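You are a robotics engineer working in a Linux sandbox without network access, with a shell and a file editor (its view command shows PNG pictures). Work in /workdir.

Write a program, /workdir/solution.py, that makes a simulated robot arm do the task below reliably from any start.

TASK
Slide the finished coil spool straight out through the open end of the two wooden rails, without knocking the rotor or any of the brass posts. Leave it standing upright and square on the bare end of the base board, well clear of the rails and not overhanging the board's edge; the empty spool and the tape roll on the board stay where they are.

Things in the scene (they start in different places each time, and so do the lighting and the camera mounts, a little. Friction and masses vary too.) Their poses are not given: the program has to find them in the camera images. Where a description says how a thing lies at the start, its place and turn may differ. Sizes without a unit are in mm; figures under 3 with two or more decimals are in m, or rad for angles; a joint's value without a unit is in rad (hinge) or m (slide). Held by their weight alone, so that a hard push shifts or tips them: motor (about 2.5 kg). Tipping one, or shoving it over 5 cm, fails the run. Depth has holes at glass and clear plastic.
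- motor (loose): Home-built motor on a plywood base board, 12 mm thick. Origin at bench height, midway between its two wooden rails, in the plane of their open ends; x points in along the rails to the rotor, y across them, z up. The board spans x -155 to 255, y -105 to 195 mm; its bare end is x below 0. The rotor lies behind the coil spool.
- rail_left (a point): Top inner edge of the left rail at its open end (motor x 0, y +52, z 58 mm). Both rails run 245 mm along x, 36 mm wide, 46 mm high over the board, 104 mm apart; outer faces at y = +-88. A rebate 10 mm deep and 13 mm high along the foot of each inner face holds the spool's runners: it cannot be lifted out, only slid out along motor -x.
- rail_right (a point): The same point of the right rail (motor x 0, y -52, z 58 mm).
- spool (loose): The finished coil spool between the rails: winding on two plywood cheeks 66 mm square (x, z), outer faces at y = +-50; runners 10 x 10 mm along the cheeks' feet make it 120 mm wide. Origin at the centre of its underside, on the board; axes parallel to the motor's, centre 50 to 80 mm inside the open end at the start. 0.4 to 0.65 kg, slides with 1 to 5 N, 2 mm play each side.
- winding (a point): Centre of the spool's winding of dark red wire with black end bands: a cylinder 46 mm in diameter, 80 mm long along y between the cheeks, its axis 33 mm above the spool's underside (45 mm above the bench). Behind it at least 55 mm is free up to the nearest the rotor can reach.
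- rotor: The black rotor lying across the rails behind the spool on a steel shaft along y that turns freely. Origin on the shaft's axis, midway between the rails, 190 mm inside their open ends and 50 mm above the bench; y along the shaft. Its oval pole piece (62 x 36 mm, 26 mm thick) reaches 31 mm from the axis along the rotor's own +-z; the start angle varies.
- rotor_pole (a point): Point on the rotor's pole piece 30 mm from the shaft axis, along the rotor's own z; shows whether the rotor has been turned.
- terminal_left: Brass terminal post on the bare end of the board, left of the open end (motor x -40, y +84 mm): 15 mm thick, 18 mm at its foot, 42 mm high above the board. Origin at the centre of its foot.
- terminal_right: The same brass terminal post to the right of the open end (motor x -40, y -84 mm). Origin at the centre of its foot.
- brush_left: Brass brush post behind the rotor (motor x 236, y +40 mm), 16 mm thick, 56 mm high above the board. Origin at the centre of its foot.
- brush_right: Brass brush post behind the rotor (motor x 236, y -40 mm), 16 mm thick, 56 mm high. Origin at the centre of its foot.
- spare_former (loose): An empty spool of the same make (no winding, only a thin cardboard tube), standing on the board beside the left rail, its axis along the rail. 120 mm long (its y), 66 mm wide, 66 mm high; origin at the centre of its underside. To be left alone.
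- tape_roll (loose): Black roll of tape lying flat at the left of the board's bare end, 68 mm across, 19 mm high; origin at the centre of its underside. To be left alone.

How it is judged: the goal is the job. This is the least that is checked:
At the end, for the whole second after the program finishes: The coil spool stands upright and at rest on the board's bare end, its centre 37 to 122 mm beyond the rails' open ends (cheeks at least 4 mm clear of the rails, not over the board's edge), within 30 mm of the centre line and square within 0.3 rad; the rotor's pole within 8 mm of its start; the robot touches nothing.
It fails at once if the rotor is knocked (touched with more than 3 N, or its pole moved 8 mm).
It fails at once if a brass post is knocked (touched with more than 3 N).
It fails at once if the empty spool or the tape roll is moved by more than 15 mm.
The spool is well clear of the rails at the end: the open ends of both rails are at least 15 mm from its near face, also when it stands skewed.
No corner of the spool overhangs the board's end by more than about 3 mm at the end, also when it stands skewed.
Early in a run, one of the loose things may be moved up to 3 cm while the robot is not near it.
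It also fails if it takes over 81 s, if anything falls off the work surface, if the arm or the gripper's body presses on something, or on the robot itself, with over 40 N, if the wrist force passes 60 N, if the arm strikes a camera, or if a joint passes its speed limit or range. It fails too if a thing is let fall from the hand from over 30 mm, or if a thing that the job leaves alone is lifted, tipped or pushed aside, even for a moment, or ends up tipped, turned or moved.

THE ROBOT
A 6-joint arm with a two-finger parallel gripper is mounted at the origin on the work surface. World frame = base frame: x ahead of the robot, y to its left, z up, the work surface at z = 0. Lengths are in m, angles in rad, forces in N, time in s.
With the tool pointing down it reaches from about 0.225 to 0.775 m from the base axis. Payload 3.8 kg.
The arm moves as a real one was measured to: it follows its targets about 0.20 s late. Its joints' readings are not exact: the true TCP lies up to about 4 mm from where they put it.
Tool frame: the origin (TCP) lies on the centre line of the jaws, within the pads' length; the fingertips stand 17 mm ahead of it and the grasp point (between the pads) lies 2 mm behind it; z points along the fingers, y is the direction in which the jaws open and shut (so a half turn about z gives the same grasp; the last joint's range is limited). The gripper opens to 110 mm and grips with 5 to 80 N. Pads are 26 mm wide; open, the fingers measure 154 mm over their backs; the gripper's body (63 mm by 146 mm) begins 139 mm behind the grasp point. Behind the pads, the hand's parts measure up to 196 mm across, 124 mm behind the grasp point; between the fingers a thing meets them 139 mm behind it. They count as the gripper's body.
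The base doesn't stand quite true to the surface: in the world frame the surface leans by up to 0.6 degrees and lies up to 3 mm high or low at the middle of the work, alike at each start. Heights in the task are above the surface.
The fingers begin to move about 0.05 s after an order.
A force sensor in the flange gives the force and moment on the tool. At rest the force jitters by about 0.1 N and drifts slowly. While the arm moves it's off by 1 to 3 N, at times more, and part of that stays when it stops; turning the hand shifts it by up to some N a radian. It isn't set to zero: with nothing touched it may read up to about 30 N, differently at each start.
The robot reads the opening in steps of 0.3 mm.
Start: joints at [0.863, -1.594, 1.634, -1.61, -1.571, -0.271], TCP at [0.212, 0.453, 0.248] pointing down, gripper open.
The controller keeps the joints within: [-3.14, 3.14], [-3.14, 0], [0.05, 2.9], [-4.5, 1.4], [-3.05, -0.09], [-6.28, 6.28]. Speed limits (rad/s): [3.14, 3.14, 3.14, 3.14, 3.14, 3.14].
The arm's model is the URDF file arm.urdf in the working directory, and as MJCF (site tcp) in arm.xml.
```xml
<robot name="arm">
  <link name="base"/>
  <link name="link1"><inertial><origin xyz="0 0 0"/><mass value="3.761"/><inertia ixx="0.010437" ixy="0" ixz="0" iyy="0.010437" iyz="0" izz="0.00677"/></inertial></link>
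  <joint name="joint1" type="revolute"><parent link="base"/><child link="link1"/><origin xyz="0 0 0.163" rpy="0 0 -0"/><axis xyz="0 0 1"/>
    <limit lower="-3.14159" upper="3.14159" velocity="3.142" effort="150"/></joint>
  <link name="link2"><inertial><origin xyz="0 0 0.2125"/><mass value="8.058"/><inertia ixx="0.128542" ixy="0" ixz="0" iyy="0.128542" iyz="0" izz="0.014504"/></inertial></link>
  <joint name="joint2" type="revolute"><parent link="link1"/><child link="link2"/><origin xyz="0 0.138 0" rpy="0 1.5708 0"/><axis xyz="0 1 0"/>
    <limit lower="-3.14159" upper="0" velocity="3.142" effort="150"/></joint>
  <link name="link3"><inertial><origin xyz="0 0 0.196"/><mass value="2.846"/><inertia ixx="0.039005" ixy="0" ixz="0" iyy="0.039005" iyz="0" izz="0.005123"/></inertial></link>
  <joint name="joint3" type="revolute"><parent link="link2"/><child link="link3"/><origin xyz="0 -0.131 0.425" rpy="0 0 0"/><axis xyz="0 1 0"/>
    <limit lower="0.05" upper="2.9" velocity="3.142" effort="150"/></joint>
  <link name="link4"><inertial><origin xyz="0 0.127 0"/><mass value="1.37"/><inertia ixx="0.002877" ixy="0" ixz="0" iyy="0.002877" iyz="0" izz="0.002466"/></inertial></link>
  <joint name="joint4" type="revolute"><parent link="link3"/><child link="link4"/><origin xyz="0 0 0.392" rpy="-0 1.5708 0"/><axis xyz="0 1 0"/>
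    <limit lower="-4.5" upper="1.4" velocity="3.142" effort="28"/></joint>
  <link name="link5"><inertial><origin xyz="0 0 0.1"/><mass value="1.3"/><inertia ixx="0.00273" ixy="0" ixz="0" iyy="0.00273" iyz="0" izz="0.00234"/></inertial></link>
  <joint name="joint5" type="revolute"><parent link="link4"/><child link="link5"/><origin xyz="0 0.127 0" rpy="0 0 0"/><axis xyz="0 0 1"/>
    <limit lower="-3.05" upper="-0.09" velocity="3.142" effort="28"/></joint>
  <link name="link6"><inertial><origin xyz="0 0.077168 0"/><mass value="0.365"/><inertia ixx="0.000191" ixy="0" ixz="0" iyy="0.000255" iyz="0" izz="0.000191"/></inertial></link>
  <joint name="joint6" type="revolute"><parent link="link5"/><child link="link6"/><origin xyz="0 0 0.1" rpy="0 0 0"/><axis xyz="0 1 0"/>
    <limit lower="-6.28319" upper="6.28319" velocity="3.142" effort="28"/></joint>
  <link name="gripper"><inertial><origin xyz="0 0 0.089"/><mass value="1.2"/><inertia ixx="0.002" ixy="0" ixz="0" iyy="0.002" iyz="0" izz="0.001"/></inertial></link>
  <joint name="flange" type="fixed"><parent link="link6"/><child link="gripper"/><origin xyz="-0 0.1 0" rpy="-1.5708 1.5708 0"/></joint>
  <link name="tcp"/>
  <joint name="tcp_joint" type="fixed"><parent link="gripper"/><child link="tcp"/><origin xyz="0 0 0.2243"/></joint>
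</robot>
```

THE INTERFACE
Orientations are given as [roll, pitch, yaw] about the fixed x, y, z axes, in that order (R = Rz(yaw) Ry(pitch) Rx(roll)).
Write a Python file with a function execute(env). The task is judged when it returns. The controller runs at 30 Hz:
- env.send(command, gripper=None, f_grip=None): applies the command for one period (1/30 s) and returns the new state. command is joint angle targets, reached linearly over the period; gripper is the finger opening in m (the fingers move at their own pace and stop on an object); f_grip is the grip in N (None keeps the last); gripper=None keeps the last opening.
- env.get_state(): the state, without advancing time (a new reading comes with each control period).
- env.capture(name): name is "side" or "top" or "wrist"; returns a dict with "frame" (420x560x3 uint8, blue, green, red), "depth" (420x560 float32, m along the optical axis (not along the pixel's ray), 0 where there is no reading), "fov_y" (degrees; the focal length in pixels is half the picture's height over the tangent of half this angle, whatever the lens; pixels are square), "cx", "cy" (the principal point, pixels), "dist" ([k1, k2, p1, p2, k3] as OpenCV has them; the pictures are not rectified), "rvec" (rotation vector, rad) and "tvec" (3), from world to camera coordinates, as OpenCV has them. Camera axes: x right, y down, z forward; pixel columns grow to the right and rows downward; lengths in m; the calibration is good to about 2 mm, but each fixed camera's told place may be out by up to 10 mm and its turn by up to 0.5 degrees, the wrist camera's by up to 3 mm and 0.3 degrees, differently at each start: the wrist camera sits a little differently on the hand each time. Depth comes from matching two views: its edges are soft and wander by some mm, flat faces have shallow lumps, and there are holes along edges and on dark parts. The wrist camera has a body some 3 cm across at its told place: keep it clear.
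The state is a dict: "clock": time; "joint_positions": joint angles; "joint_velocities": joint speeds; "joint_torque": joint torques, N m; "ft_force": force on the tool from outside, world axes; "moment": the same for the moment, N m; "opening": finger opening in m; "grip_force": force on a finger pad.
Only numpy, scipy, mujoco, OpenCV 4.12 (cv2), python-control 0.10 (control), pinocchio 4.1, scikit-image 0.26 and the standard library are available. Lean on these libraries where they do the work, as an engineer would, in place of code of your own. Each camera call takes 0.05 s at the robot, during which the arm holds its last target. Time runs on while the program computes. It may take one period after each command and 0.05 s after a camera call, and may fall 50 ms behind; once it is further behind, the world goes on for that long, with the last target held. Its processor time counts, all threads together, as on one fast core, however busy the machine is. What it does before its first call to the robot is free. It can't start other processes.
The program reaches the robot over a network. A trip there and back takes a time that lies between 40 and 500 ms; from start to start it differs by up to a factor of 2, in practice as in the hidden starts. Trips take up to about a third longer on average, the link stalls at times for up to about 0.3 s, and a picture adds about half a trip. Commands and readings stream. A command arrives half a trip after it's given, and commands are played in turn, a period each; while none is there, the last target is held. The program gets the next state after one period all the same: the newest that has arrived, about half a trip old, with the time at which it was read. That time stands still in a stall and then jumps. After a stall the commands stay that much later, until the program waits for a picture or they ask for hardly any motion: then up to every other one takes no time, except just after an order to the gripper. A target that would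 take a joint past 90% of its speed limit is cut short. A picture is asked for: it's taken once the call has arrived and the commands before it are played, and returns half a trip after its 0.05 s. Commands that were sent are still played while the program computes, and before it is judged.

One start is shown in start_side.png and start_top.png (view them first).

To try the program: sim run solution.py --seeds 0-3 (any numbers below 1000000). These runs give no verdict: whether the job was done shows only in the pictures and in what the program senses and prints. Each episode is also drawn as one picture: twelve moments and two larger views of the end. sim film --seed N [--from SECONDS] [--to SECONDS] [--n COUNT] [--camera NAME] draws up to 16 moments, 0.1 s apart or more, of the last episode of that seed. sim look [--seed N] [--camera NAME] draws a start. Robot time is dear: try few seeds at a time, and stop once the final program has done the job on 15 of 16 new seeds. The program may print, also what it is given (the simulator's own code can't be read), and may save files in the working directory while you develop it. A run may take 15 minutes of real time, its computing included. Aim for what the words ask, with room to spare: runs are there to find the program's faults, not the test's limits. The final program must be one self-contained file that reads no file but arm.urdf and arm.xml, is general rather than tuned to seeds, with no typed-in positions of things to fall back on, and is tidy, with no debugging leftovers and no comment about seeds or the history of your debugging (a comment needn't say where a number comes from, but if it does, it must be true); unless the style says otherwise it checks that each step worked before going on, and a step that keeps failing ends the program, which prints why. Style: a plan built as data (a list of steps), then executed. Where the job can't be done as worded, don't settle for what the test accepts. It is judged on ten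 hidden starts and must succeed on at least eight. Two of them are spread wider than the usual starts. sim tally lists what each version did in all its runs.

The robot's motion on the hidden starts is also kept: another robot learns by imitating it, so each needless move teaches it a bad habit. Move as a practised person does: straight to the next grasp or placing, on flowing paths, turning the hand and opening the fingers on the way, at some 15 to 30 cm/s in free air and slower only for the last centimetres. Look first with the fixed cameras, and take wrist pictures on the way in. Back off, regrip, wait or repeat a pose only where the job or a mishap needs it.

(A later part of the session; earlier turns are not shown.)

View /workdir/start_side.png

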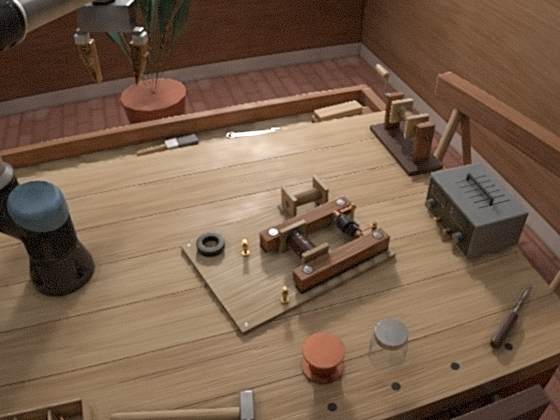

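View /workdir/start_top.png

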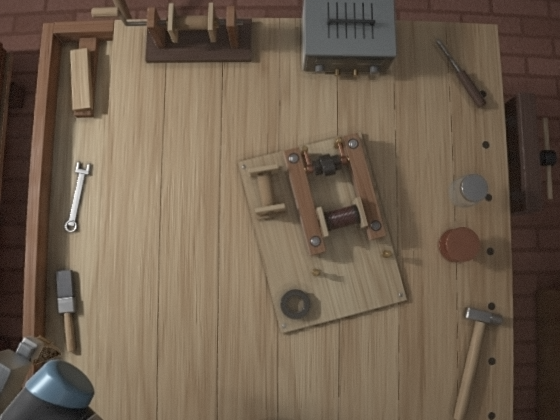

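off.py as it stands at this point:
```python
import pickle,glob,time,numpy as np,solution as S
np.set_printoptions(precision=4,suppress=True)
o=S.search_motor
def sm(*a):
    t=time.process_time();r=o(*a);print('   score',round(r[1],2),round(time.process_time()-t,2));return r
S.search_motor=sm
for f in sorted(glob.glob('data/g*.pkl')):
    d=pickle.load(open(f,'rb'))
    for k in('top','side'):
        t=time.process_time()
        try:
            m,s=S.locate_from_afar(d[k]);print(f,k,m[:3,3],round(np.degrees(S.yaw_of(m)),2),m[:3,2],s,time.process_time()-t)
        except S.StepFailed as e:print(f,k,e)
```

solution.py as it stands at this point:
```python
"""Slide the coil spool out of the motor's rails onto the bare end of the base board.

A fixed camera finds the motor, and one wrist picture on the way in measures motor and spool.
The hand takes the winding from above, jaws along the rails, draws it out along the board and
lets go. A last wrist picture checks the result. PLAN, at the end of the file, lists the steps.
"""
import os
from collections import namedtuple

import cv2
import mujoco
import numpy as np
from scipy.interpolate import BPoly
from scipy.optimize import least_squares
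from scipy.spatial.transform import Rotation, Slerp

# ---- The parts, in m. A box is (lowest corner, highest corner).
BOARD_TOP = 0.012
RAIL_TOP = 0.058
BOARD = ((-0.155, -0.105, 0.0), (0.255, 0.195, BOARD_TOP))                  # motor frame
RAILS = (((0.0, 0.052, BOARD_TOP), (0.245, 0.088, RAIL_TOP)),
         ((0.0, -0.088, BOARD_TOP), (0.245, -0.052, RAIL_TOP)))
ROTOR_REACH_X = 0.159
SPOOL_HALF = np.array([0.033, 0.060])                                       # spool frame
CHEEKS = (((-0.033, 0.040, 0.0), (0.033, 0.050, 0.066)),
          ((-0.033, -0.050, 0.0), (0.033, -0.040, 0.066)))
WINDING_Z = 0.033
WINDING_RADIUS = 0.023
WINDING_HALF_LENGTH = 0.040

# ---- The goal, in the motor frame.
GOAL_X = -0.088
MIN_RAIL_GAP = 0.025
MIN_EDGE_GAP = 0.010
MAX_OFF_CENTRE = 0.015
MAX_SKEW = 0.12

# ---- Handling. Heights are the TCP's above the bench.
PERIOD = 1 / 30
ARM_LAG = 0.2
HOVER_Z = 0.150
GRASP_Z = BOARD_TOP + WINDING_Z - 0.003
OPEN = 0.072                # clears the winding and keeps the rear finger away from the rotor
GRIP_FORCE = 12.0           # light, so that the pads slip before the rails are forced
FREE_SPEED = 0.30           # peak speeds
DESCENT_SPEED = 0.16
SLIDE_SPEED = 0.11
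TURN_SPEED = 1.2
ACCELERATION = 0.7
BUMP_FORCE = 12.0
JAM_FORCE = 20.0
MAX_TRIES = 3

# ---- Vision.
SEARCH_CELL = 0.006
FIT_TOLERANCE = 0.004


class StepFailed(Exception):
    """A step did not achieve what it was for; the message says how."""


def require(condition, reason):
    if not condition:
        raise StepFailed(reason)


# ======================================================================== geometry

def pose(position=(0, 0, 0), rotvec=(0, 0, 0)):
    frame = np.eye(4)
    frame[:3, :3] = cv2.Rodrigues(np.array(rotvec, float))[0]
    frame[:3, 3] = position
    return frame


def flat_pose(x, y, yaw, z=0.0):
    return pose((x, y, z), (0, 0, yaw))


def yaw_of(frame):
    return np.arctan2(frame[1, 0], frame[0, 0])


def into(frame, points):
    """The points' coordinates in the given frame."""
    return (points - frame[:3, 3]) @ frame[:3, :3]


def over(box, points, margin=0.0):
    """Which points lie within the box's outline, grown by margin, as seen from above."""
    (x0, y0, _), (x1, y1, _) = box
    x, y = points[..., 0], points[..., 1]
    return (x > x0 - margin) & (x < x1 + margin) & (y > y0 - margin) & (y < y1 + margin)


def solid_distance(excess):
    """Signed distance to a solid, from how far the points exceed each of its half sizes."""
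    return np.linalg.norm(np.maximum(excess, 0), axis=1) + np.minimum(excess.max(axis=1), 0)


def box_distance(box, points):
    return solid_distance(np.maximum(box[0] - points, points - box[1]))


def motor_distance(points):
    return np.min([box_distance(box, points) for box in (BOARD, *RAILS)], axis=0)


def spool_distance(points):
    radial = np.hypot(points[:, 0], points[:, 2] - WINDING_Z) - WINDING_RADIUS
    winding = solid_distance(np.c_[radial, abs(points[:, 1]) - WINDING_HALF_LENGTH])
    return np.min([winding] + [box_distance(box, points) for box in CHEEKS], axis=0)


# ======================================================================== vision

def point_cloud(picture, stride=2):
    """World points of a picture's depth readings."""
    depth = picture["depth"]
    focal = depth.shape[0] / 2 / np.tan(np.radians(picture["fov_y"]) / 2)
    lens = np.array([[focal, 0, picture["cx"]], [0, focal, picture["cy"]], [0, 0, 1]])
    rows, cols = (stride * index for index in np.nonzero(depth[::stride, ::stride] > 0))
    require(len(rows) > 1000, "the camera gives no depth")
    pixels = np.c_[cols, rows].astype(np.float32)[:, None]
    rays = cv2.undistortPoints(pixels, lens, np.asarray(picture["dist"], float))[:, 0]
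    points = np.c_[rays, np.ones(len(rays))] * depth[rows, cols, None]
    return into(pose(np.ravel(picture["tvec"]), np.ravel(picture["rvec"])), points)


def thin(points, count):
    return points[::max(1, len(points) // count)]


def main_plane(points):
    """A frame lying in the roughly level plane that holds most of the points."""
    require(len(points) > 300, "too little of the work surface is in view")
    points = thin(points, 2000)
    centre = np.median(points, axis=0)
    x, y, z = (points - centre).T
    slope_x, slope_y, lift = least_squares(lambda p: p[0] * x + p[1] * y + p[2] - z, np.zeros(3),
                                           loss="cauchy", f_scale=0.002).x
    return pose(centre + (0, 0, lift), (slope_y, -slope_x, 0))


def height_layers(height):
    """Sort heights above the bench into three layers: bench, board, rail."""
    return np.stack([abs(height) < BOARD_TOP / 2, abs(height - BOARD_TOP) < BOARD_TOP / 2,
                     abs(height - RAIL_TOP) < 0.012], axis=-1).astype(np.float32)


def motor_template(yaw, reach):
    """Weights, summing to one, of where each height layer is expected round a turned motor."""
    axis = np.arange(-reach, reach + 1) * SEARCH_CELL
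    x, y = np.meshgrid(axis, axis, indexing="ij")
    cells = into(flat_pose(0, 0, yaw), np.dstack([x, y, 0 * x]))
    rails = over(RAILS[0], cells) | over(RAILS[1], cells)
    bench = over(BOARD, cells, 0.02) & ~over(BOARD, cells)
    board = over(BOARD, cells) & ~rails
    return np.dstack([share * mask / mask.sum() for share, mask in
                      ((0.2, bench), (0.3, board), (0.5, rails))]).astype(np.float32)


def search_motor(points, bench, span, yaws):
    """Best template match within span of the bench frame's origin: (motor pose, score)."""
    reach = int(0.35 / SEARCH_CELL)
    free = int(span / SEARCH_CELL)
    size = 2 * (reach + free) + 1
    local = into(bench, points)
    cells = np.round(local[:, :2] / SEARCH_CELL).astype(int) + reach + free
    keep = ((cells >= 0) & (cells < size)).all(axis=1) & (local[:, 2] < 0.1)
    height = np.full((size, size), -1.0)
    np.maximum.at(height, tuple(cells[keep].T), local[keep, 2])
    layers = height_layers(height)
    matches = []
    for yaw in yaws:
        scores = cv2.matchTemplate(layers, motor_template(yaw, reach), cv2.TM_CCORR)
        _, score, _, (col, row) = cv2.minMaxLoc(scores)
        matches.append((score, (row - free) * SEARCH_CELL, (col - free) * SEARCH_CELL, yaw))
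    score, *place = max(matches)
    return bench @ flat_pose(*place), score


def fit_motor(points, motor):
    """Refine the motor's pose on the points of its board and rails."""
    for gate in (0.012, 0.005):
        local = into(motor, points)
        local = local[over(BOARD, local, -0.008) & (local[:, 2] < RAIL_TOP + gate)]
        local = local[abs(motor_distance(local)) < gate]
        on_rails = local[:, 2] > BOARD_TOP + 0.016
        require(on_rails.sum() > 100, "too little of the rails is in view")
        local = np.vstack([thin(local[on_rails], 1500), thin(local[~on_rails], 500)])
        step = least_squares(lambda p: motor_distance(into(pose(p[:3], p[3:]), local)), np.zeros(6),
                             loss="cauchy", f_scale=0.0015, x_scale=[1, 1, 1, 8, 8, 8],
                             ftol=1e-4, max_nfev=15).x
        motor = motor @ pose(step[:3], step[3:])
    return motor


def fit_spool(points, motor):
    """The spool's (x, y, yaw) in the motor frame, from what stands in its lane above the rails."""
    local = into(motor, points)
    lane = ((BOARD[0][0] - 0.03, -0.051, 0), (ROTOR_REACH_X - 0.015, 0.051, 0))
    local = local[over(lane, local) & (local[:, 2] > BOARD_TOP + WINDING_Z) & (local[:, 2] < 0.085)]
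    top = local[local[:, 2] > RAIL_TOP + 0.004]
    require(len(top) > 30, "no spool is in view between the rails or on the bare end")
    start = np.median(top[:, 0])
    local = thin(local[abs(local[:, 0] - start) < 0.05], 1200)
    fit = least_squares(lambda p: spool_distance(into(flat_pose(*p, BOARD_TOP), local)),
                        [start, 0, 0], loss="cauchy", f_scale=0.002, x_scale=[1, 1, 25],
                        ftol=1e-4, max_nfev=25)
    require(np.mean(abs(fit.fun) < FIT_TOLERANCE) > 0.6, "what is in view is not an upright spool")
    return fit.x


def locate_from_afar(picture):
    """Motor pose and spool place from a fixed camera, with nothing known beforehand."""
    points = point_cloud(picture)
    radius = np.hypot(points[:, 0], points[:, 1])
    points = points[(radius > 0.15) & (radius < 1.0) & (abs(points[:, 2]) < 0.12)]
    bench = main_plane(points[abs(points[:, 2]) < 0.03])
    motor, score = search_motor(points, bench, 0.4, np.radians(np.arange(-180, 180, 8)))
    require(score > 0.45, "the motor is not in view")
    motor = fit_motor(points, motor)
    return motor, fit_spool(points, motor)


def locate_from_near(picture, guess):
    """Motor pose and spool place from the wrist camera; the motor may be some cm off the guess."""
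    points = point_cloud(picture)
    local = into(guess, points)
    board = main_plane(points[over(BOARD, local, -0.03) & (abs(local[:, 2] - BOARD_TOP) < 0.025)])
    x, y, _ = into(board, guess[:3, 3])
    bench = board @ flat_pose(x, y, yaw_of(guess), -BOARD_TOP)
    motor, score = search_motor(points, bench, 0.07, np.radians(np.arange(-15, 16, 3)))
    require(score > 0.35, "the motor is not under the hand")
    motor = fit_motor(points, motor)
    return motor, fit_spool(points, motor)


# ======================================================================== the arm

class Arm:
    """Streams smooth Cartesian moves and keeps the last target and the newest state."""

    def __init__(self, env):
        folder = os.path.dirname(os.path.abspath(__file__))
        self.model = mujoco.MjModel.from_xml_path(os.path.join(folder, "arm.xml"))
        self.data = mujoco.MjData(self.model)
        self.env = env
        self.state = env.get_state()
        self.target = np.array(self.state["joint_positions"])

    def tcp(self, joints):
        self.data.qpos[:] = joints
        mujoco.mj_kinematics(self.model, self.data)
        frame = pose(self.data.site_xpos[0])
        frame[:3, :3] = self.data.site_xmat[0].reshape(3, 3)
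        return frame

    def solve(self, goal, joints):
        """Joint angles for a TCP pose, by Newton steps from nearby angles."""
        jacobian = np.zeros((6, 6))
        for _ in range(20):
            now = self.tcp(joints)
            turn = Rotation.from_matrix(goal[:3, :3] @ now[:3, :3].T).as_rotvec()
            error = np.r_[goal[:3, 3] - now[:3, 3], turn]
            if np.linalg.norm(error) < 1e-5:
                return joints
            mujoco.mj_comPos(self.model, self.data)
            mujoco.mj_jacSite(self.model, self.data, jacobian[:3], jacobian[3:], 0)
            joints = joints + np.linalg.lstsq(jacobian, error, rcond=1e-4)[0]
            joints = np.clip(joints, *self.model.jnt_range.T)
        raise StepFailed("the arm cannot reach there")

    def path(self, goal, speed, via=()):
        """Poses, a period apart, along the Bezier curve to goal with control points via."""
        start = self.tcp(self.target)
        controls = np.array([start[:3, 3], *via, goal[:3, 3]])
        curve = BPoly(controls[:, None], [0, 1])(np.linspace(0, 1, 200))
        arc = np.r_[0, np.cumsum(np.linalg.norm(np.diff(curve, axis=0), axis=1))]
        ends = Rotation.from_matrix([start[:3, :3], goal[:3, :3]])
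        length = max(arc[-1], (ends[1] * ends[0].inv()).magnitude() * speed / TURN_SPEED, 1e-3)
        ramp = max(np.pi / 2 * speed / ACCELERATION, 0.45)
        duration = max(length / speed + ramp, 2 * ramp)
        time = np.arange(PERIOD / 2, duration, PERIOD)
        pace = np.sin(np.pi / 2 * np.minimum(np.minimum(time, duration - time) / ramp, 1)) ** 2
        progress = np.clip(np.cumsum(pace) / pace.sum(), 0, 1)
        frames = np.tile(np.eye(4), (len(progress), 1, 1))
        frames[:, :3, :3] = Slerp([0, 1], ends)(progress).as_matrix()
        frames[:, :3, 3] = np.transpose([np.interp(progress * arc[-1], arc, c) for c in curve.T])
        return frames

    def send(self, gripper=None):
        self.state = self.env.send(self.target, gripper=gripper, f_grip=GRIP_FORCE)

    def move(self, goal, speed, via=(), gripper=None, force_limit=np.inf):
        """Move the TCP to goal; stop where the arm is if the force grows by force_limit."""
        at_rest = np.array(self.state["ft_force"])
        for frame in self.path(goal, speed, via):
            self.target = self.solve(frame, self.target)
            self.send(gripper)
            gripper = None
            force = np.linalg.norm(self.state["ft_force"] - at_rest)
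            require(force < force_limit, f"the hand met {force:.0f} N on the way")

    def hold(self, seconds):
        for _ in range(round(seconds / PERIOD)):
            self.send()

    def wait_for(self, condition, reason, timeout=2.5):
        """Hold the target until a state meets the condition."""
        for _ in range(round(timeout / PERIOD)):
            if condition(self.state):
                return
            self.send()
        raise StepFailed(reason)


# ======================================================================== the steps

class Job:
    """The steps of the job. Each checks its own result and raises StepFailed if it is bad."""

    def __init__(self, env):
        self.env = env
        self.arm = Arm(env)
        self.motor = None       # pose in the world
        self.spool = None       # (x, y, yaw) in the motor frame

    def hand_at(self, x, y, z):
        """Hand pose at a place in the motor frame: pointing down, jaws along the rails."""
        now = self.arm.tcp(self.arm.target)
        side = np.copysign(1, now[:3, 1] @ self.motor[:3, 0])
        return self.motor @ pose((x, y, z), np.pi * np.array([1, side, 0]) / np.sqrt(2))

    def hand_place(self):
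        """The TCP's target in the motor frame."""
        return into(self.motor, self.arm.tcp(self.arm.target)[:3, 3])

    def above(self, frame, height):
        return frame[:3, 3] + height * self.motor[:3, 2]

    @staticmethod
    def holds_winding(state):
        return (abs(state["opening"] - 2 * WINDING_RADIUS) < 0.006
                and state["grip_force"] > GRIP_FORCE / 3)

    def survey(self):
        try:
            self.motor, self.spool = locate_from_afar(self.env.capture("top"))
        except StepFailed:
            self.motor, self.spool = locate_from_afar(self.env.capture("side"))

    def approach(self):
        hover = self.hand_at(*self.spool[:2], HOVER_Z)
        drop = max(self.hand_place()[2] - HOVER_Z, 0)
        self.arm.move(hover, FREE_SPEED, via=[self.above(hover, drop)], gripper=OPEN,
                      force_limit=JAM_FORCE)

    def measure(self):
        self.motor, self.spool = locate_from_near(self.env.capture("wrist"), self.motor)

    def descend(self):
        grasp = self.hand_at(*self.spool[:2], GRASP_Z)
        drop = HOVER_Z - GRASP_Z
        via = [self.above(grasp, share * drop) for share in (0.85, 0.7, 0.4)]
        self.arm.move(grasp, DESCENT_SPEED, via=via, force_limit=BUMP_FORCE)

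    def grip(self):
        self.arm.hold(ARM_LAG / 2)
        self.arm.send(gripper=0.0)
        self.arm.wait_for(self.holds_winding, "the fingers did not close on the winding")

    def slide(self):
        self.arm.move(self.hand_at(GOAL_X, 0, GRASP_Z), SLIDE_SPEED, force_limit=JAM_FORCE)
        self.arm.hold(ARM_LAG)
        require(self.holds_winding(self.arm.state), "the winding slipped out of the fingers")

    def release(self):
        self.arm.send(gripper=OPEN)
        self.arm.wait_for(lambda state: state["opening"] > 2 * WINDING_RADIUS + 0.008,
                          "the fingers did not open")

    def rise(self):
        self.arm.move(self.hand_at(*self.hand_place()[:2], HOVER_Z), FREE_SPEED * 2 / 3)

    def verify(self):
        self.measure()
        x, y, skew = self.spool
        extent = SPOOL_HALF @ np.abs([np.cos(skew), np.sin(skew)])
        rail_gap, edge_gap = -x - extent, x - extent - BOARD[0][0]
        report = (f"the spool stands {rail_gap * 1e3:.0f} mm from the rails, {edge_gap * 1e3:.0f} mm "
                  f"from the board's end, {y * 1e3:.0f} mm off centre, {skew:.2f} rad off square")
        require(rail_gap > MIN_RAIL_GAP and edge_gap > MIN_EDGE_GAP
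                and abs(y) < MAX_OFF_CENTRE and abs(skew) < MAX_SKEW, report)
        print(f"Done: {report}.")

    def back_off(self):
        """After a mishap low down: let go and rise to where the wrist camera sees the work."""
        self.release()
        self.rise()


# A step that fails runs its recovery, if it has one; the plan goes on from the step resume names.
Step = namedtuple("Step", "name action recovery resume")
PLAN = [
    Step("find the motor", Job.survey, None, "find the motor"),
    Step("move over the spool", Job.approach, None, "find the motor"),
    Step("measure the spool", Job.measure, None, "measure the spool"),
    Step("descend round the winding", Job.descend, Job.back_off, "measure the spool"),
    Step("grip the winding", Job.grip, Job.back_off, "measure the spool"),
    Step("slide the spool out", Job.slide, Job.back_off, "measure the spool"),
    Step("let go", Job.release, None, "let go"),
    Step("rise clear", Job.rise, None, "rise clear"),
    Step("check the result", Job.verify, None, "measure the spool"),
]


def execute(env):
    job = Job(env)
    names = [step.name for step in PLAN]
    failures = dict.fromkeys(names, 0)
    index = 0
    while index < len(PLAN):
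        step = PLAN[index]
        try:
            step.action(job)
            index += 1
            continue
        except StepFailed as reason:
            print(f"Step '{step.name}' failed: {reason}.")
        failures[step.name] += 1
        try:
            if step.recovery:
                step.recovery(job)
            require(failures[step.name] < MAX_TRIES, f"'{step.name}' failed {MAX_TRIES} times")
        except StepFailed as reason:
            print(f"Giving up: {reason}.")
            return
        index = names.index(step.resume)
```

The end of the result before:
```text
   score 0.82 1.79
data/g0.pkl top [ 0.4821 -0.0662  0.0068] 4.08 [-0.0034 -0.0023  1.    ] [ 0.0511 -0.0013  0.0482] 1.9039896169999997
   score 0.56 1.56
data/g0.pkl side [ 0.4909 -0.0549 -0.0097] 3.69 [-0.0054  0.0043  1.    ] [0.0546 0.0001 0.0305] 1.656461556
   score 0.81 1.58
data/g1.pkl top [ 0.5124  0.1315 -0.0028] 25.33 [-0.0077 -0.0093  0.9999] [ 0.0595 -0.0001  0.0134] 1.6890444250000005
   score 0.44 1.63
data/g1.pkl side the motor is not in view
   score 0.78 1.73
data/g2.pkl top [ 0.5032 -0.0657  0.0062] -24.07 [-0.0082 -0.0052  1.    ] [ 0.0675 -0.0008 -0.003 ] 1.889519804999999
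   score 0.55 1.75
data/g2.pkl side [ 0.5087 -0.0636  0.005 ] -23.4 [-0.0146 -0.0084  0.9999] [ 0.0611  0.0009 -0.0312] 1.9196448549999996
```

```bash
cd /workdir; python - <<'E'
s=open('solution.py').read()
a=s.index("def motor_template");b=s.index("def fit_motor")
s=s[:a]+'''def motor_template(yaw, reach):
    """Weights, summing to one, of where each height layer is expected round a turned motor."""
    axis = np.arange(-reach, reach + 1) * SEARCH_CELL
    x, y = np.meshgrid(axis, axis, indexing="ij")
    cells = into(flat_pose(0, 0, yaw), np.dstack([x, y, 0 * x]))
    rails = over(RAILS[0], cells) | over(RAILS[1], cells)
    board = over(BOARD, cells)
    masks = (over(BOARD, cells, 0.02) & ~board, board & ~rails, rails)
    return np.float32([share / mask.sum() * mask for share, mask in zip((0.2, 0.3, 0.5), masks)])


def search_motor(points, bench, span, yaws):
    """Best template match within span of the bench frame's origin: (motor pose, score)."""
    reach = int(0.35 / SEARCH_CELL)
    free = int(span / SEARCH_CELL)
    size = fft.next_fast_len(2 * (reach + free) + 1, real=True)
    local = into(bench, points)
    cells = np.round(local[:, :2] / SEARCH_CELL).astype(int) + reach + free
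    keep = ((cells >= 0) & (cells < size)).all(axis=1) & (local[:, 2] < 0.1)
    height = np.full((size, size), -1.0)
    np.maximum.at(height, tuple(cells[keep].T), local[keep, 2])
    seen = fft.rfft2(height_layers(height))
    matches = []
    for yaw in yaws:
        expected = fft.rfft2(motor_template(yaw, reach), height.shape)
        scores = fft.irfft2((seen * expected.conj()).sum(axis=0), height.shape)
        _, score, _, (col, row) = cv2.minMaxLoc(scores[:2 * free + 1, :2 * free + 1])
        matches.append((score, (row - free) * SEARCH_CELL, (col - free) * SEARCH_CELL, yaw))
    score, *place = max(matches)
    return bench @ flat_pose(*place), score


'''+s[b:]
s=s.replace('''np.stack([abs(height) < BOARD_TOP / 2, abs(height - BOARD_TOP) < BOARD_TOP / 2,
                     abs(height - RAIL_TOP) < 0.012], axis=-1).astype(np.float32)''','''np.float32([abs(height) < BOARD_TOP / 2, abs(height - BOARD_TOP) < BOARD_TOP / 2,
                       abs(height - RAIL_TOP) < 0.012])''')
s=s.replace("SEARCH_CELL = 0.006","SEARCH_CELL = 0.008").replace("from scipy.interpolate","from scipy import fft\nfrom scipy.interpolate")
open('solution.py','w').write(s)
E
python off.py
cat > mkdev.sh <<'E'
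cat solution.py - > dev.py <<'X'

_execute=execute
def execute(env):
    import pickle,time
    log={'pics':[],'st':[],'steps':[]}
    class W:
        def get_state(s): return env.get_state()
        def send(s,c,**k):
            r=env.send(c,**k); log['st'].append((np.array(c),r)); return r
        def capture(s,n):
            p=env.capture(n); log['pics'].append((n,p)); return p
    def wrap(st):
        def f(job):
            try: st.action(job)
            finally:
                s=env.get_state()
                log['steps'].append((st.name,len(log['st']),job.motor,job.spool))
                if st.action.__name__ in('survey','measure','verify') and job.motor is not None:
                    print(f"{s['clock']:.2f}",st.name,(job.motor[:3,3]*1e3).round(1),round(np.degrees(yaw_of(job.motor)),2),np.degrees(job.motor[:2,2]).round(2),(job.spool*[1e3,1e3,57.3]).round(1))
                else: print(f"{s['clock']:.2f}",st.name,round(s['opening'],4),round(s['grip_force'],1))
        return st._replace(action=f)
    PLAN[:]=[wrap(s) for s in PLAN]
    _execute(W())
    n=f'/workdir/data/r{time.time_ns()}.pkl'; pickle.dump(log,open(n,'wb')); print(n)
X
E
sh mkdev.sh; sim run dev.py --seeds 1
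```

```text
   score 0.82 0.08
data/g0.pkl top [ 0.4819 -0.0662  0.0068] 4.08 [-0.0043 -0.0023  1.    ] [ 0.0513 -0.0013  0.0481] 0.19639472999999996
   score 0.68 0.08
data/g0.pkl side [ 0.4908 -0.0548 -0.01  ] 3.67 [-0.0072  0.003   1.    ] [0.0548 0.0001 0.0298] 0.17378861899999998
   score 0.81 0.08
data/g1.pkl top [ 0.5124  0.1317 -0.0027] 25.39 [-0.0071 -0.0099  0.9999] [ 0.0595 -0.0001  0.0128] 0.19213547399999986
   score 0.57 0.09
data/g1.pkl side [ 0.5186  0.1135 -0.0029] 26.1 [-0.0023  0.0047  1.    ] [ 0.0609 -0.0015 -0.0265] 0.19081368199999993
   score 0.78 0.08
data/g2.pkl top [ 0.5032 -0.0658  0.0063] -24.07 [-0.0069 -0.0039  1.    ] [ 0.0673 -0.0008 -0.0029] 0.1944943079999999
   score 0.64 0.07
data/g2.pkl side [ 0.5031 -0.0611  0.0049] -23.35 [-0.0142 -0.0071  0.9999] [ 0.0671  0.0008 -0.0311] 0.20200888799999994
seed 1: ran (22.17 s, 0.25 s of it while the program computed)
  peaks (forces smoothed over 0.04 s; joint_speed as a share of its limit): {'wrist_N': 11.26, 'joint_speed': 0.36}
  printed:
    0.47 find the motor [512.4 131.7  -2.7] 25.39 [-0.41 -0.57] [59.5 -0.1  0.7]
    2.76 move over the spool 0.072 0.0
    3.48 measure the spool [518.2 115.1   5.8] 25.88 [-0.92 -0.08] [60.2  0.4  0. ]
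    4.58 descend round the winding 0.072 0.0
    5.25 grip the winding 0.0436 17.4
    7.25 slide the spool out 0.044 12.0
    7.70 let go 0.0556 0.0
    8.74 rise clear 0.072 0.0
    9.42 check the result [463.9  88.7   4.9] 26.11 [-0.86 -0.09] [-27.9   0.1   0.1]
    Step 'check the result' failed: the spool stands -5 mm from the rails, 94 mm from the board's end, 0 mm off centre, 0.00 rad off square.
    9.95 measure the spool [479.1  97.4   5.3] 25.75 [-0.85 -0.08] [-45.5  -1.3  -0.1]
    11.09 descend round the winding 0.072 0.0
    11.69 grip the winding 0.0436 17.5
    12.82 slide the spool out 0.044 12.0
    13.28 let go 0.0604 0.0
    14.27 rise clear 0.072 0.0
    14.89 check the result [440.7  78.2   4.6] 25.88 [-0.87 -0.05] [-45.4   0.3   0.2]
    Step 'check the result' failed: the spool stands 12 mm from the rails, 76 mm from the board's end, 0 mm off centre, 0.00 rad off square.
    15.53 measure the spool [449.7  82.6   4.9] 25.84 [-0.88 -0.01] [-55.1   0.2   0.1]
    16.69 descend round the winding 0.072 0.0
    17.31 grip the winding 0.044 11.7
    18.47 slide the spool out 0.044 12.0
    18.94 let go 0.0556 0.0
    19.96 rise clear 0.072 0.0
    Done: the spool stands 40 mm from the rails, 48 mm from the board's end, 0 mm off centre, 0.00 rad off square.
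    20.64 check the result [420.2  68.    4.5] 25.89 [-0.87  0.04] [-73.4   0.1   0.2]
    /workdir/data/r1799216618668608554.pkl
seed 1 drawn, picture: /workdir/pics/film_4_1.png
1 run
```

View /workdir/pics/film_4_1.png

```bash
cd /workdir; cat > lg.py <<'E'
import pickle,glob,sys,numpy as np,cv2,viz,solution as S
np.set_printoptions(precision=1,suppress=True,linewidth=160)
f=sys.argv[1] if len(sys.argv)>1 else sorted(glob.glob('data/r*.pkl'))[-1]
L=pickle.load(open(f,'rb'))
W=[p for n,p in L['pics'] if n=='wrist'][:3]
cv2.imwrite('m.png',np.vstack([np.hstack([p['frame'] for p in W]),np.hstack([viz.hv(p) for p in W])]))
class E:
    def get_state(s):return L['st'][0][1]
A=S.Arm(E());M=L['steps'][2][2];i0=L['steps'][2][1];i1=L['steps'][7][1]
f0=L['st'][i0+5][1]['ft_force']
for c,s in L['st'][i0:i1:3]:
    print(f"{s['clock']:.2f}",S.into(M,A.tcp(c)[:3,3])*1e3,S.into(M,A.tcp(s['joint_positions'])[:3,3])*1e3,(s['ft_force']-f0)@M[:3,:3],round(s['opening']*1e3,1),round(s['grip_force'],1))
E
python lg.py; sim tally
```

View /workdir/m.png

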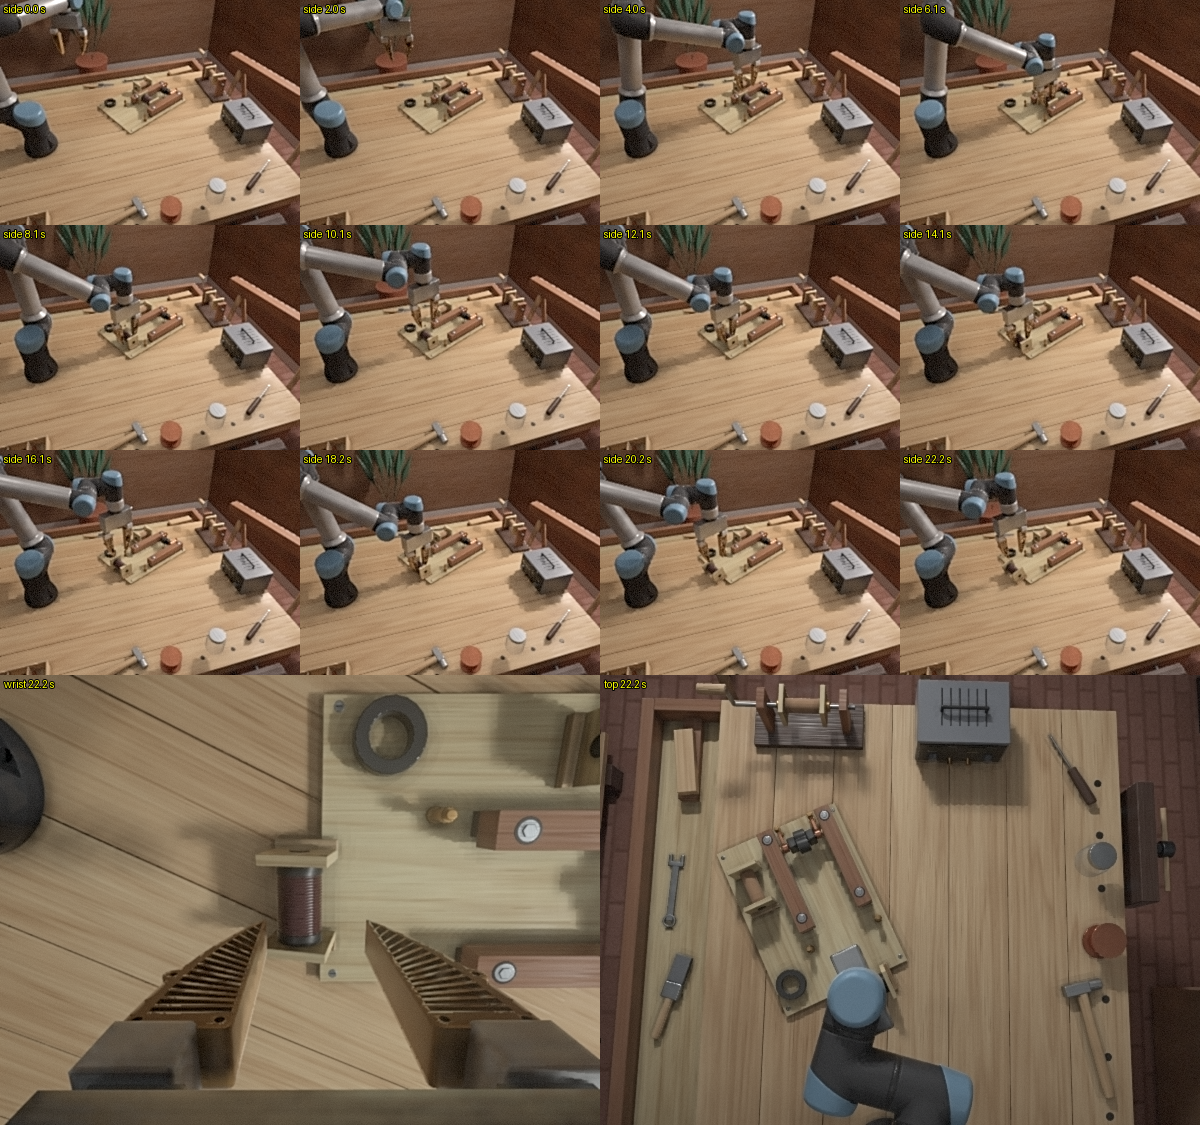

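```text
3.52 [ 62.   15.1 141.3] [ 62.   15.3 141.5] [-0.3  0.2 -0. ] 72.0 0.0
3.56 [ 61.9  13.9 140.6] [ 62.   15.2 141.5] [-0.1 -0.1 -0.1] 72.0 0.0
3.66 [ 61.3   9.4 137.1] [ 62.   15.2 141.3] [-0.2 -0.  -0.3] 72.0 0.0
3.73 [ 60.7   4.1 127.4] [ 62.   15.2 141.3] [-0.3  0.1  0. ] 72.0 0.0
3.91 [ 60.3   1.5 112.7] [ 62.   15.2 141.3] [-0.1  0.3  0.4] 72.0 0.0
4.02 [60.2  0.7 96.7] [ 62.   14.8 141.1] [-0.2  0.6 -0. ] 72.0 0.0
4.11 [60.2  0.4 80.7] [ 61.8  13.2 140.1] [0.7 0.5 0.1] 72.0 0.0
4.19 [60.2  0.4 65. ] [ 61.5  10.3 137.1] [-0.8  0.1  0.6] 72.0 0.0
4.32 [60.2  0.4 52.3] [ 61.1   5.5 127.6] [ 0.4 -0.8  0.6] 72.0 0.0
4.42 [60.2  0.4 44.8] [ 60.8   2.8 115.7] [ 0.1 -0.9  1.1] 72.0 0.0
4.52 [60.2  0.4 42.2] [ 60.7   1.4 101.4] [ 0.8 -0.2  0.9] 72.0 0.0
4.62 [60.2  0.4 42. ] [60.6  0.7 86. ] [ 0.4 -0.4  0.5] 72.0 0.0
4.71 [60.2  0.4 42. ] [60.5  0.5 72.2] [ 0.  -2.1 -0.6] 72.0 0.0
4.81 [60.2  0.4 42. ] [60.3  0.4 59.2] [-0.1 -0.  -0.1] 72.0 0.0
4.89 [60.2  0.4 42. ] [60.2  0.4 51.4] [ 0.1 -0.1 -0.8] 72.0 0.0
4.97 [60.2  0.4 42. ] [60.1  0.4 46.5] [-0.5 -0.5  0. ] 72.0 0.0
5.11 [60.2  0.4 42. ] [60.2  0.4 43.2] [ 0.1 -0.3  0.2] 72.0 0.0
5.21 [60.2  0.4 42. ] [60.2  0.4 42.4] [ 0.1 -0.1  0.4] 57.6 0.0
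5.32 [60.1  0.4 42. ] [60.2  0.4 42.3] [-1.3  0.2  3.5] 44.0 12.0
5.42 [58.3  0.4 42. ] [60.2  0.4 42.2] [-1.4  0.5  3.7] 44.0 12.0
5.50 [53.1  0.4 42. ] [60.2  0.4 42.2] [-1.7  0.3  4. ] 44.0 12.0
5.62 [44.4  0.3 42. ] [60.2  0.4 42.2] [-1.8  0.6  4.1] 44.0 12.0
5.69 [33.6  0.3 42. ] [60.2  0.4 42.2] [-2.   0.4  4.2] 44.0 12.0
5.79 [22.6  0.3 42. ] [60.2  0.3 42.2] [-1.6  0.4  3.7] 44.0 12.0
5.89 [11.6  0.3 42. ] [59.9  0.3 42.3] [2.2 0.2 0.7] 44.0 12.0
5.99 [ 0.6  0.2 42. ] [57.7  0.3 42.2] [1.4 0.1 0.6] 44.0 12.0
6.11 [-10.4   0.2  42. ] [51.6  0.3 42.2] [3.  0.8 0.5] 44.0 12.0
6.22 [-21.4   0.2  42. ] [42.6  0.2 42.2] [2.8 0.8 1.3] 44.0 12.0
6.30 [-32.4   0.1  42. ] [34.4  0.2 42.2] [ 2.7 -0.4 -0.4] 44.0 12.0
6.40 [-43.4   0.1  42. ] [23.8  0.1 42.2] [2.7 0.8 0.7] 44.0 12.0
6.51 [-54.4   0.1  42. ] [12.1  0.1 42.3] [ 2.4 -0.7  0. ] 44.0 12.0
6.59 [-65.4   0.1  42. ] [ 3.   0.1 42.3] [ 1.9 -0.1 -0.1] 44.0 12.0
6.69 [-75.7   0.   42. ] [-8.   0.  42.3] [ 1.1 -0.5  1.3] 44.0 12.0
6.80 [-83.2   0.   42. ] [-19.9  -0.   42.3] [ 1.9  0.8 -1.3] 44.0 12.0
6.89 [-87.1   0.   42. ] [-30.   -0.   42.3] [ 1.9 -0.8  0. ] 44.0 12.0
6.99 [-88.   0.  42.] [-41.   -0.1  42.3] [ 2.3 -0.1  0.2] 44.0 12.0
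7.11 [-88.   0.  42.] [-53.8  -0.1  42.3] [2.6 1.5 1.3] 44.0 12.0
7.20 [-88.   0.  42.] [-63.7  -0.2  42.4] [1.6 0.5 0.5] 44.0 12.0
7.32 [-88.   0.  42.] [-74.6  -0.2  42.4] [ 1.3 -0.6  1.7] 44.0 12.0
7.41 [-88.   0.  42.] [-80.8  -0.2  42.4] [ 1.5 -0.6  2.1] 44.0 12.0
7.49 [-88.   0.  42.] [-84.3  -0.2  42.3] [ 2.2 -0.2  2.2] 44.0 12.0
7.61 [-88.   0.  42.] [-86.4  -0.2  42.4] [2.8 0.1 2.6] 44.0 12.0
7.67 [-88.   0.  42.] [-86.9  -0.2  42.4] [ 0.6 -0.9  0.5] 47.1 0.0
7.77 [-88.    0.   42.2] [-87.7  -0.   42. ] [ 0.4 -0.2  0.1] 67.9 0.0
7.90 [-88.    0.   45.5] [-87.9  -0.   42. ] [ 0.4 -0.2 -0.1] 71.6 0.0
8.00 [-88.    0.   54.9] [-88.  -0.  42.] [ 0.6 -0.   0.3] 72.0 0.0
8.09 [-88.    0.   70.8] [-88.  -0.  42.] [ 0.4 -0.4  0.3] 72.0 0.0
8.19 [-88.    0.   90.3] [-88.   0.  42.] [ 0.5  0.2 -0.2] 72.0 0.0
8.31 [-88.    0.  110.3] [-88.    0.   42.3] [0.3 0.1 0.1] 72.0 0.0
8.39 [-88.    0.  128.8] [-88.1   0.   43.3] [ 0.2 -0.4 -0.6] 72.0 0.0
8.52 [-88.   0. 142.] [-88.1   0.1  49. ] [-0.7  0.4 -1.3] 72.0 0.0
8.60 [-88.    0.  148.6] [-88.1   0.   57.1] [-0.2  1.5 -2.4] 72.0 0.0
8.71 [-88.   0. 150.] [-87.8  -0.1  72.9] [-0.3 -0.5 -1.8] 72.0 0.0
version 1, grab.py: 3 runs, on seeds 1-3; peak wrist force 0 N, highest fall 0 mm, largest shift of a thing to be left alone 0 mm
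version 2, dev.py: 1 runs, on seeds 1; peak wrist force 11 N, highest fall 0 mm, largest shift of a thing to be left alone 0 mm
The program as it stands hasn't run.
```

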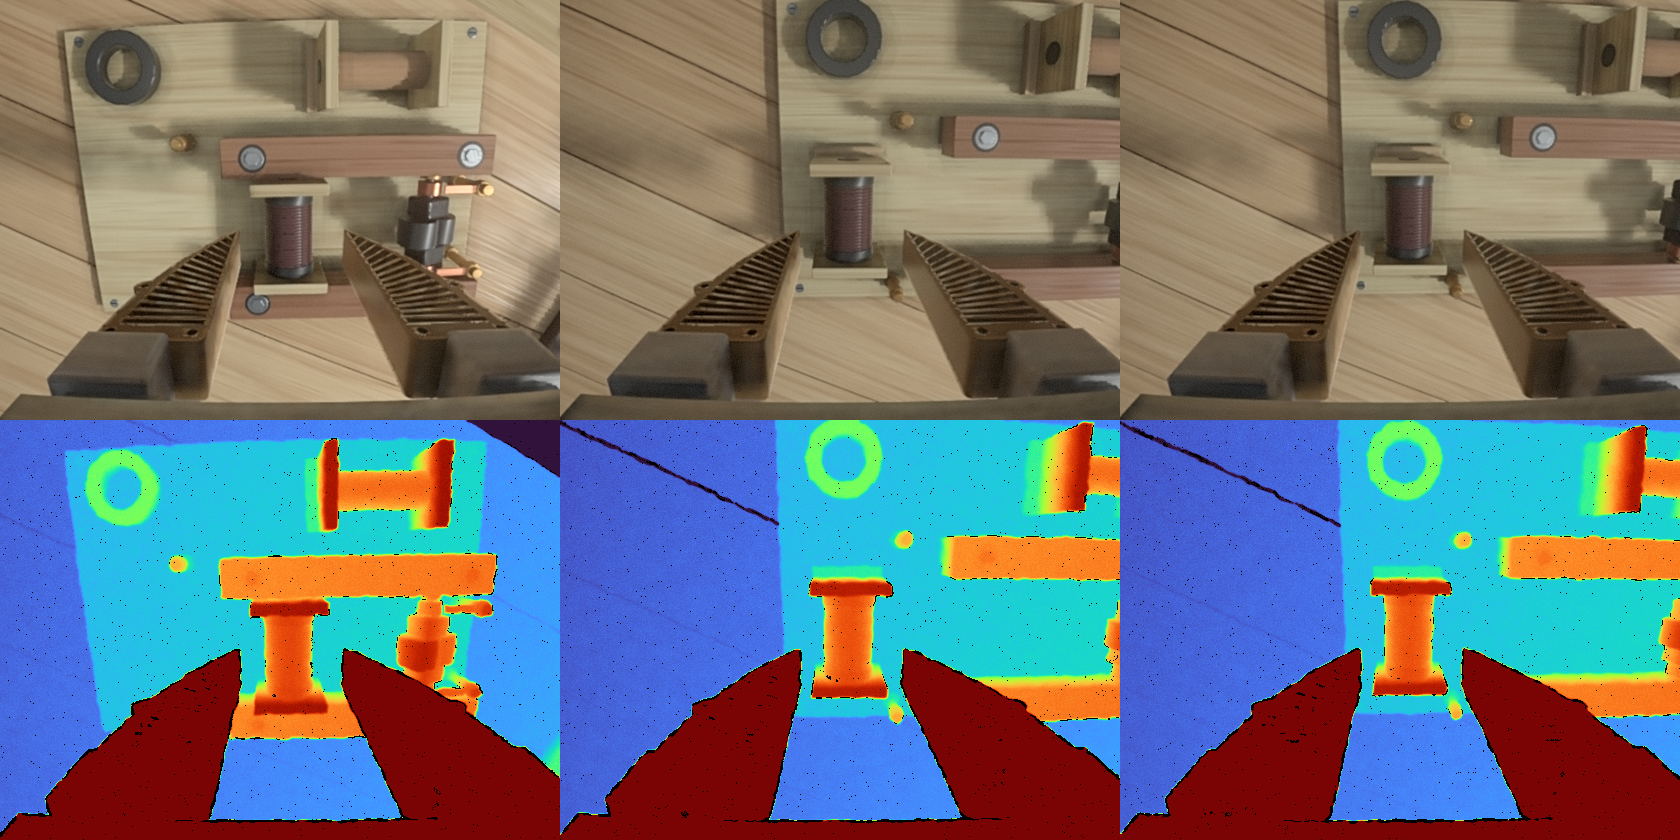

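```bash
cd /workdir; python - <<'E'
s=open('solution.py').read()
def rep(a,b):
    global s
    assert s.count(a)==1,a
    s=s.replace(a,b)
rep('''BOARD = ((-0.155, -0.105, 0.0), (0.255, 0.195, BOARD_TOP))                  # motor frame
RAILS = (((0.0, 0.052, BOARD_TOP), (0.245, 0.088, RAIL_TOP)),
         ((0.0, -0.088, BOARD_TOP), (0.245, -0.052, RAIL_TOP)))
''','''REBATE_TOP = 0.025
DEEP = -0.1                 # boxes reach down into the bench, so nothing fits their undersides
BOARD = ((-0.155, -0.105, DEEP), (0.255, 0.195, BOARD_TOP))                 # motor frame
RAILS = (((0.0, 0.052, REBATE_TOP), (0.245, 0.088, RAIL_TOP)),
         ((0.0, -0.088, REBATE_TOP), (0.245, -0.052, RAIL_TOP)))
RAIL_FEET = (((0.0, 0.062, DEEP), (0.245, 0.088, RAIL_TOP)),
             ((0.0, -0.088, DEEP), (0.245, -0.062, RAIL_TOP)))
''')
rep('''    return np.min([box_distance(box, points) for box in (BOARD, *RAILS)], axis=0)''',
'''    bench = points[:, 2]
    return np.min([bench] + [box_distance(box, points) for box in (BOARD, *RAILS, *RAIL_FEET)], axis=0)''')
a=s.index("def height_layers");b=s.index("def motor_template")
s=s[:a]+'''def height_layers(height):
    """Evidence for bench, board and rail in each cell: 1 for, -1 against, 0 where unseen."""
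    layers = [abs(height) < BOARD_TOP / 2, abs(height - BOARD_TOP) < BOARD_TOP / 2,
              abs(height - RAIL_TOP) < 0.012]
    return np.float32(np.where(layers, 1, -1) * np.isfinite(height))


'''+s[b:]
rep("np.full((size, size), -1.0)","np.full((size, size), -np.inf)")
rep('''        local = local[over(BOARD, local, -0.008) & (local[:, 2] < RAIL_TOP + gate)]
''','''        local = local[over(BOARD, local, 0.015) & (local[:, 2] < RAIL_TOP + gate)]
''')
rep("thin(local[~on_rails], 500)","thin(local[~on_rails], 1000)")
rep("on the points of its board and rails","on the points of its rails, its board and the bench round it")
rep("score > 0.45","score > MIN_MATCH");rep("score > 0.35","score > MIN_MATCH")
rep("FIT_TOLERANCE = 0.004","MIN_MATCH = 0.25\nFIT_TOLERANCE = 0.004")
rep("MAX_SKEW = 0.12","MAX_SKEW = 0.12\nMAX_MOTOR_SHIFT = 0.012")
rep('''    def verify(self):
        self.measure()
''','''    def remeasure(self):
        motor, spool = locate_from_near(self.env.capture("wrist"), self.motor)
        shift = np.linalg.norm(motor[:3, 3] - self.motor[:3, 3])
        require(shift < MAX_MOTOR_SHIFT, f"the motor appears {shift * 1e3:.0f} mm from where it was")
        self.motor, self.spool = motor, spool

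    def verify(self):
''')
rep('''    Step("check the result", Job.verify, None, "measure the spool"),''','''    Step("look at the result", Job.remeasure, None, "look at the result"),
    Step("check the spool's place", Job.verify, None, "descend round the winding"),''')
open('solution.py','w').write(s)
E
sed -i "s/'measure','verify'/'measure','remeasure'/" mkdev.sh
cat > off2.py <<'E'
import pickle,glob,time,sys,numpy as np,solution as S
np.set_printoptions(precision=1,suppress=True,linewidth=170)
o=S.search_motor;sc=[]
def sm(*a):
    r=o(*a);sc.append(r[1]);return r
S.search_motor=sm
rng=np.random.default_rng(0)
for f in sorted(glob.glob('data/r*.pkl'))[int(sys.argv[1]):]:
    L=pickle.load(open(f,'rb'));M=L['steps'][2][2]
    for n,p in L['pics']:
        if n!='wrist':continue
        R=[];sc.clear();t=time.process_time()
        for i in range(10):
            g=M@S.pose(rng.uniform(-1,1,3)*[.045,.045,.015],rng.uniform(-1,1,3)*[.015,.015,.15])
            try:m,s=S.locate_from_near(p,g)
            except S.StepFailed as e:print(e);continue
            r=np.linalg.inv(M)@m;R.append(np.r_[r[:3,3]*1e3,np.degrees([S.yaw_of(r),r[0,2],r[1,2]]),s*[1e3,1e3,57.3]])
        if R:print(f[-8:],np.mean(R,0),'range',np.ptp(R,axis=0),'score %.2f t %.2f'%(min(sc),(time.process_time()-t)/10))
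E
python off.py; python off2.py 0
```

```text
   score 0.64 0.07
data/g0.pkl top [ 0.4826 -0.0674  0.0068] 4.42 [-0.0045 -0.0006  1.    ] [ 0.0508 -0.0006  0.0397] 0.35311716800000004
   score 0.54 0.14
data/g0.pkl side [ 0.4904 -0.0562 -0.0098] 4.25 [-0.0079  0.0016  1.    ] [0.0553 0.0009 0.018 ] 0.45914773
   score 0.63 0.14
data/g1.pkl top [ 0.5125  0.1313 -0.0026] 25.5 [-0.0067 -0.01    0.9999] [0.0596 0.     0.0158] 0.4552176349999999
   score 0.41 0.15
data/g1.pkl side [ 0.5186  0.114  -0.003 ] 25.95 [-0.0014  0.0007  1.    ] [ 0.0614 -0.0007 -0.0084] 0.35468795700000033
   score 0.57 0.14
data/g2.pkl top [ 0.5031 -0.0662  0.0062] -23.8 [-0.0084 -0.006   0.9999] [ 0.0673 -0.0007 -0.0071] 0.49296468699999973
   score 0.47 0.15
data/g2.pkl side [ 0.5074 -0.0627  0.0048] -23.45 [-0.0164 -0.0097  0.9998] [ 0.0627  0.0008 -0.027 ] 0.5124268920000001
8554.pkl [ 1.1  0.1  0.   0.   0.  -0.  59.1  0.3  0. ] range [0.9 0.2 0.  0.1 0.  0.  0.9 0.1 0.1] score 0.45 t 0.60
8554.pkl [  0.7   0.3   0.1   0.1   0.1   0.  -89.   -0.2   0.2] range [0.1 0.1 0.  0.  0.  0.  0.1 0.1 0. ] score 0.36 t 0.56
8554.pkl [  0.3   0.9   0.1  -0.1   0.1   0.  -88.7  -1.4  -0.1] range [0.1 0.2 0.1 0.1 0.  0.  0.1 0.3 0.1] score 0.38 t 0.59
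8554.pkl [   0.1    0.9    0.1   -0.1    0.1    0.  -131.3   -0.1    0.3] range [0.1 0.  0.  0.  0.  0.  0.1 0.1 0. ] score 0.32 t 0.50
8554.pkl [   0.     0.8    0.1   -0.1    0.1    0.  -130.9   -0.1    0.2] range [0.1 0.1 0.  0.  0.  0.  0.1 0.2 0. ] score 0.34 t 0.53
8554.pkl [   0.2    0.6    0.1   -0.1    0.1    0.1 -183.9   -0.4    0.4] range [0.1 0.  0.  0.  0.  0.  0.2 0.1 0.1] score 0.30 t 0.52
```

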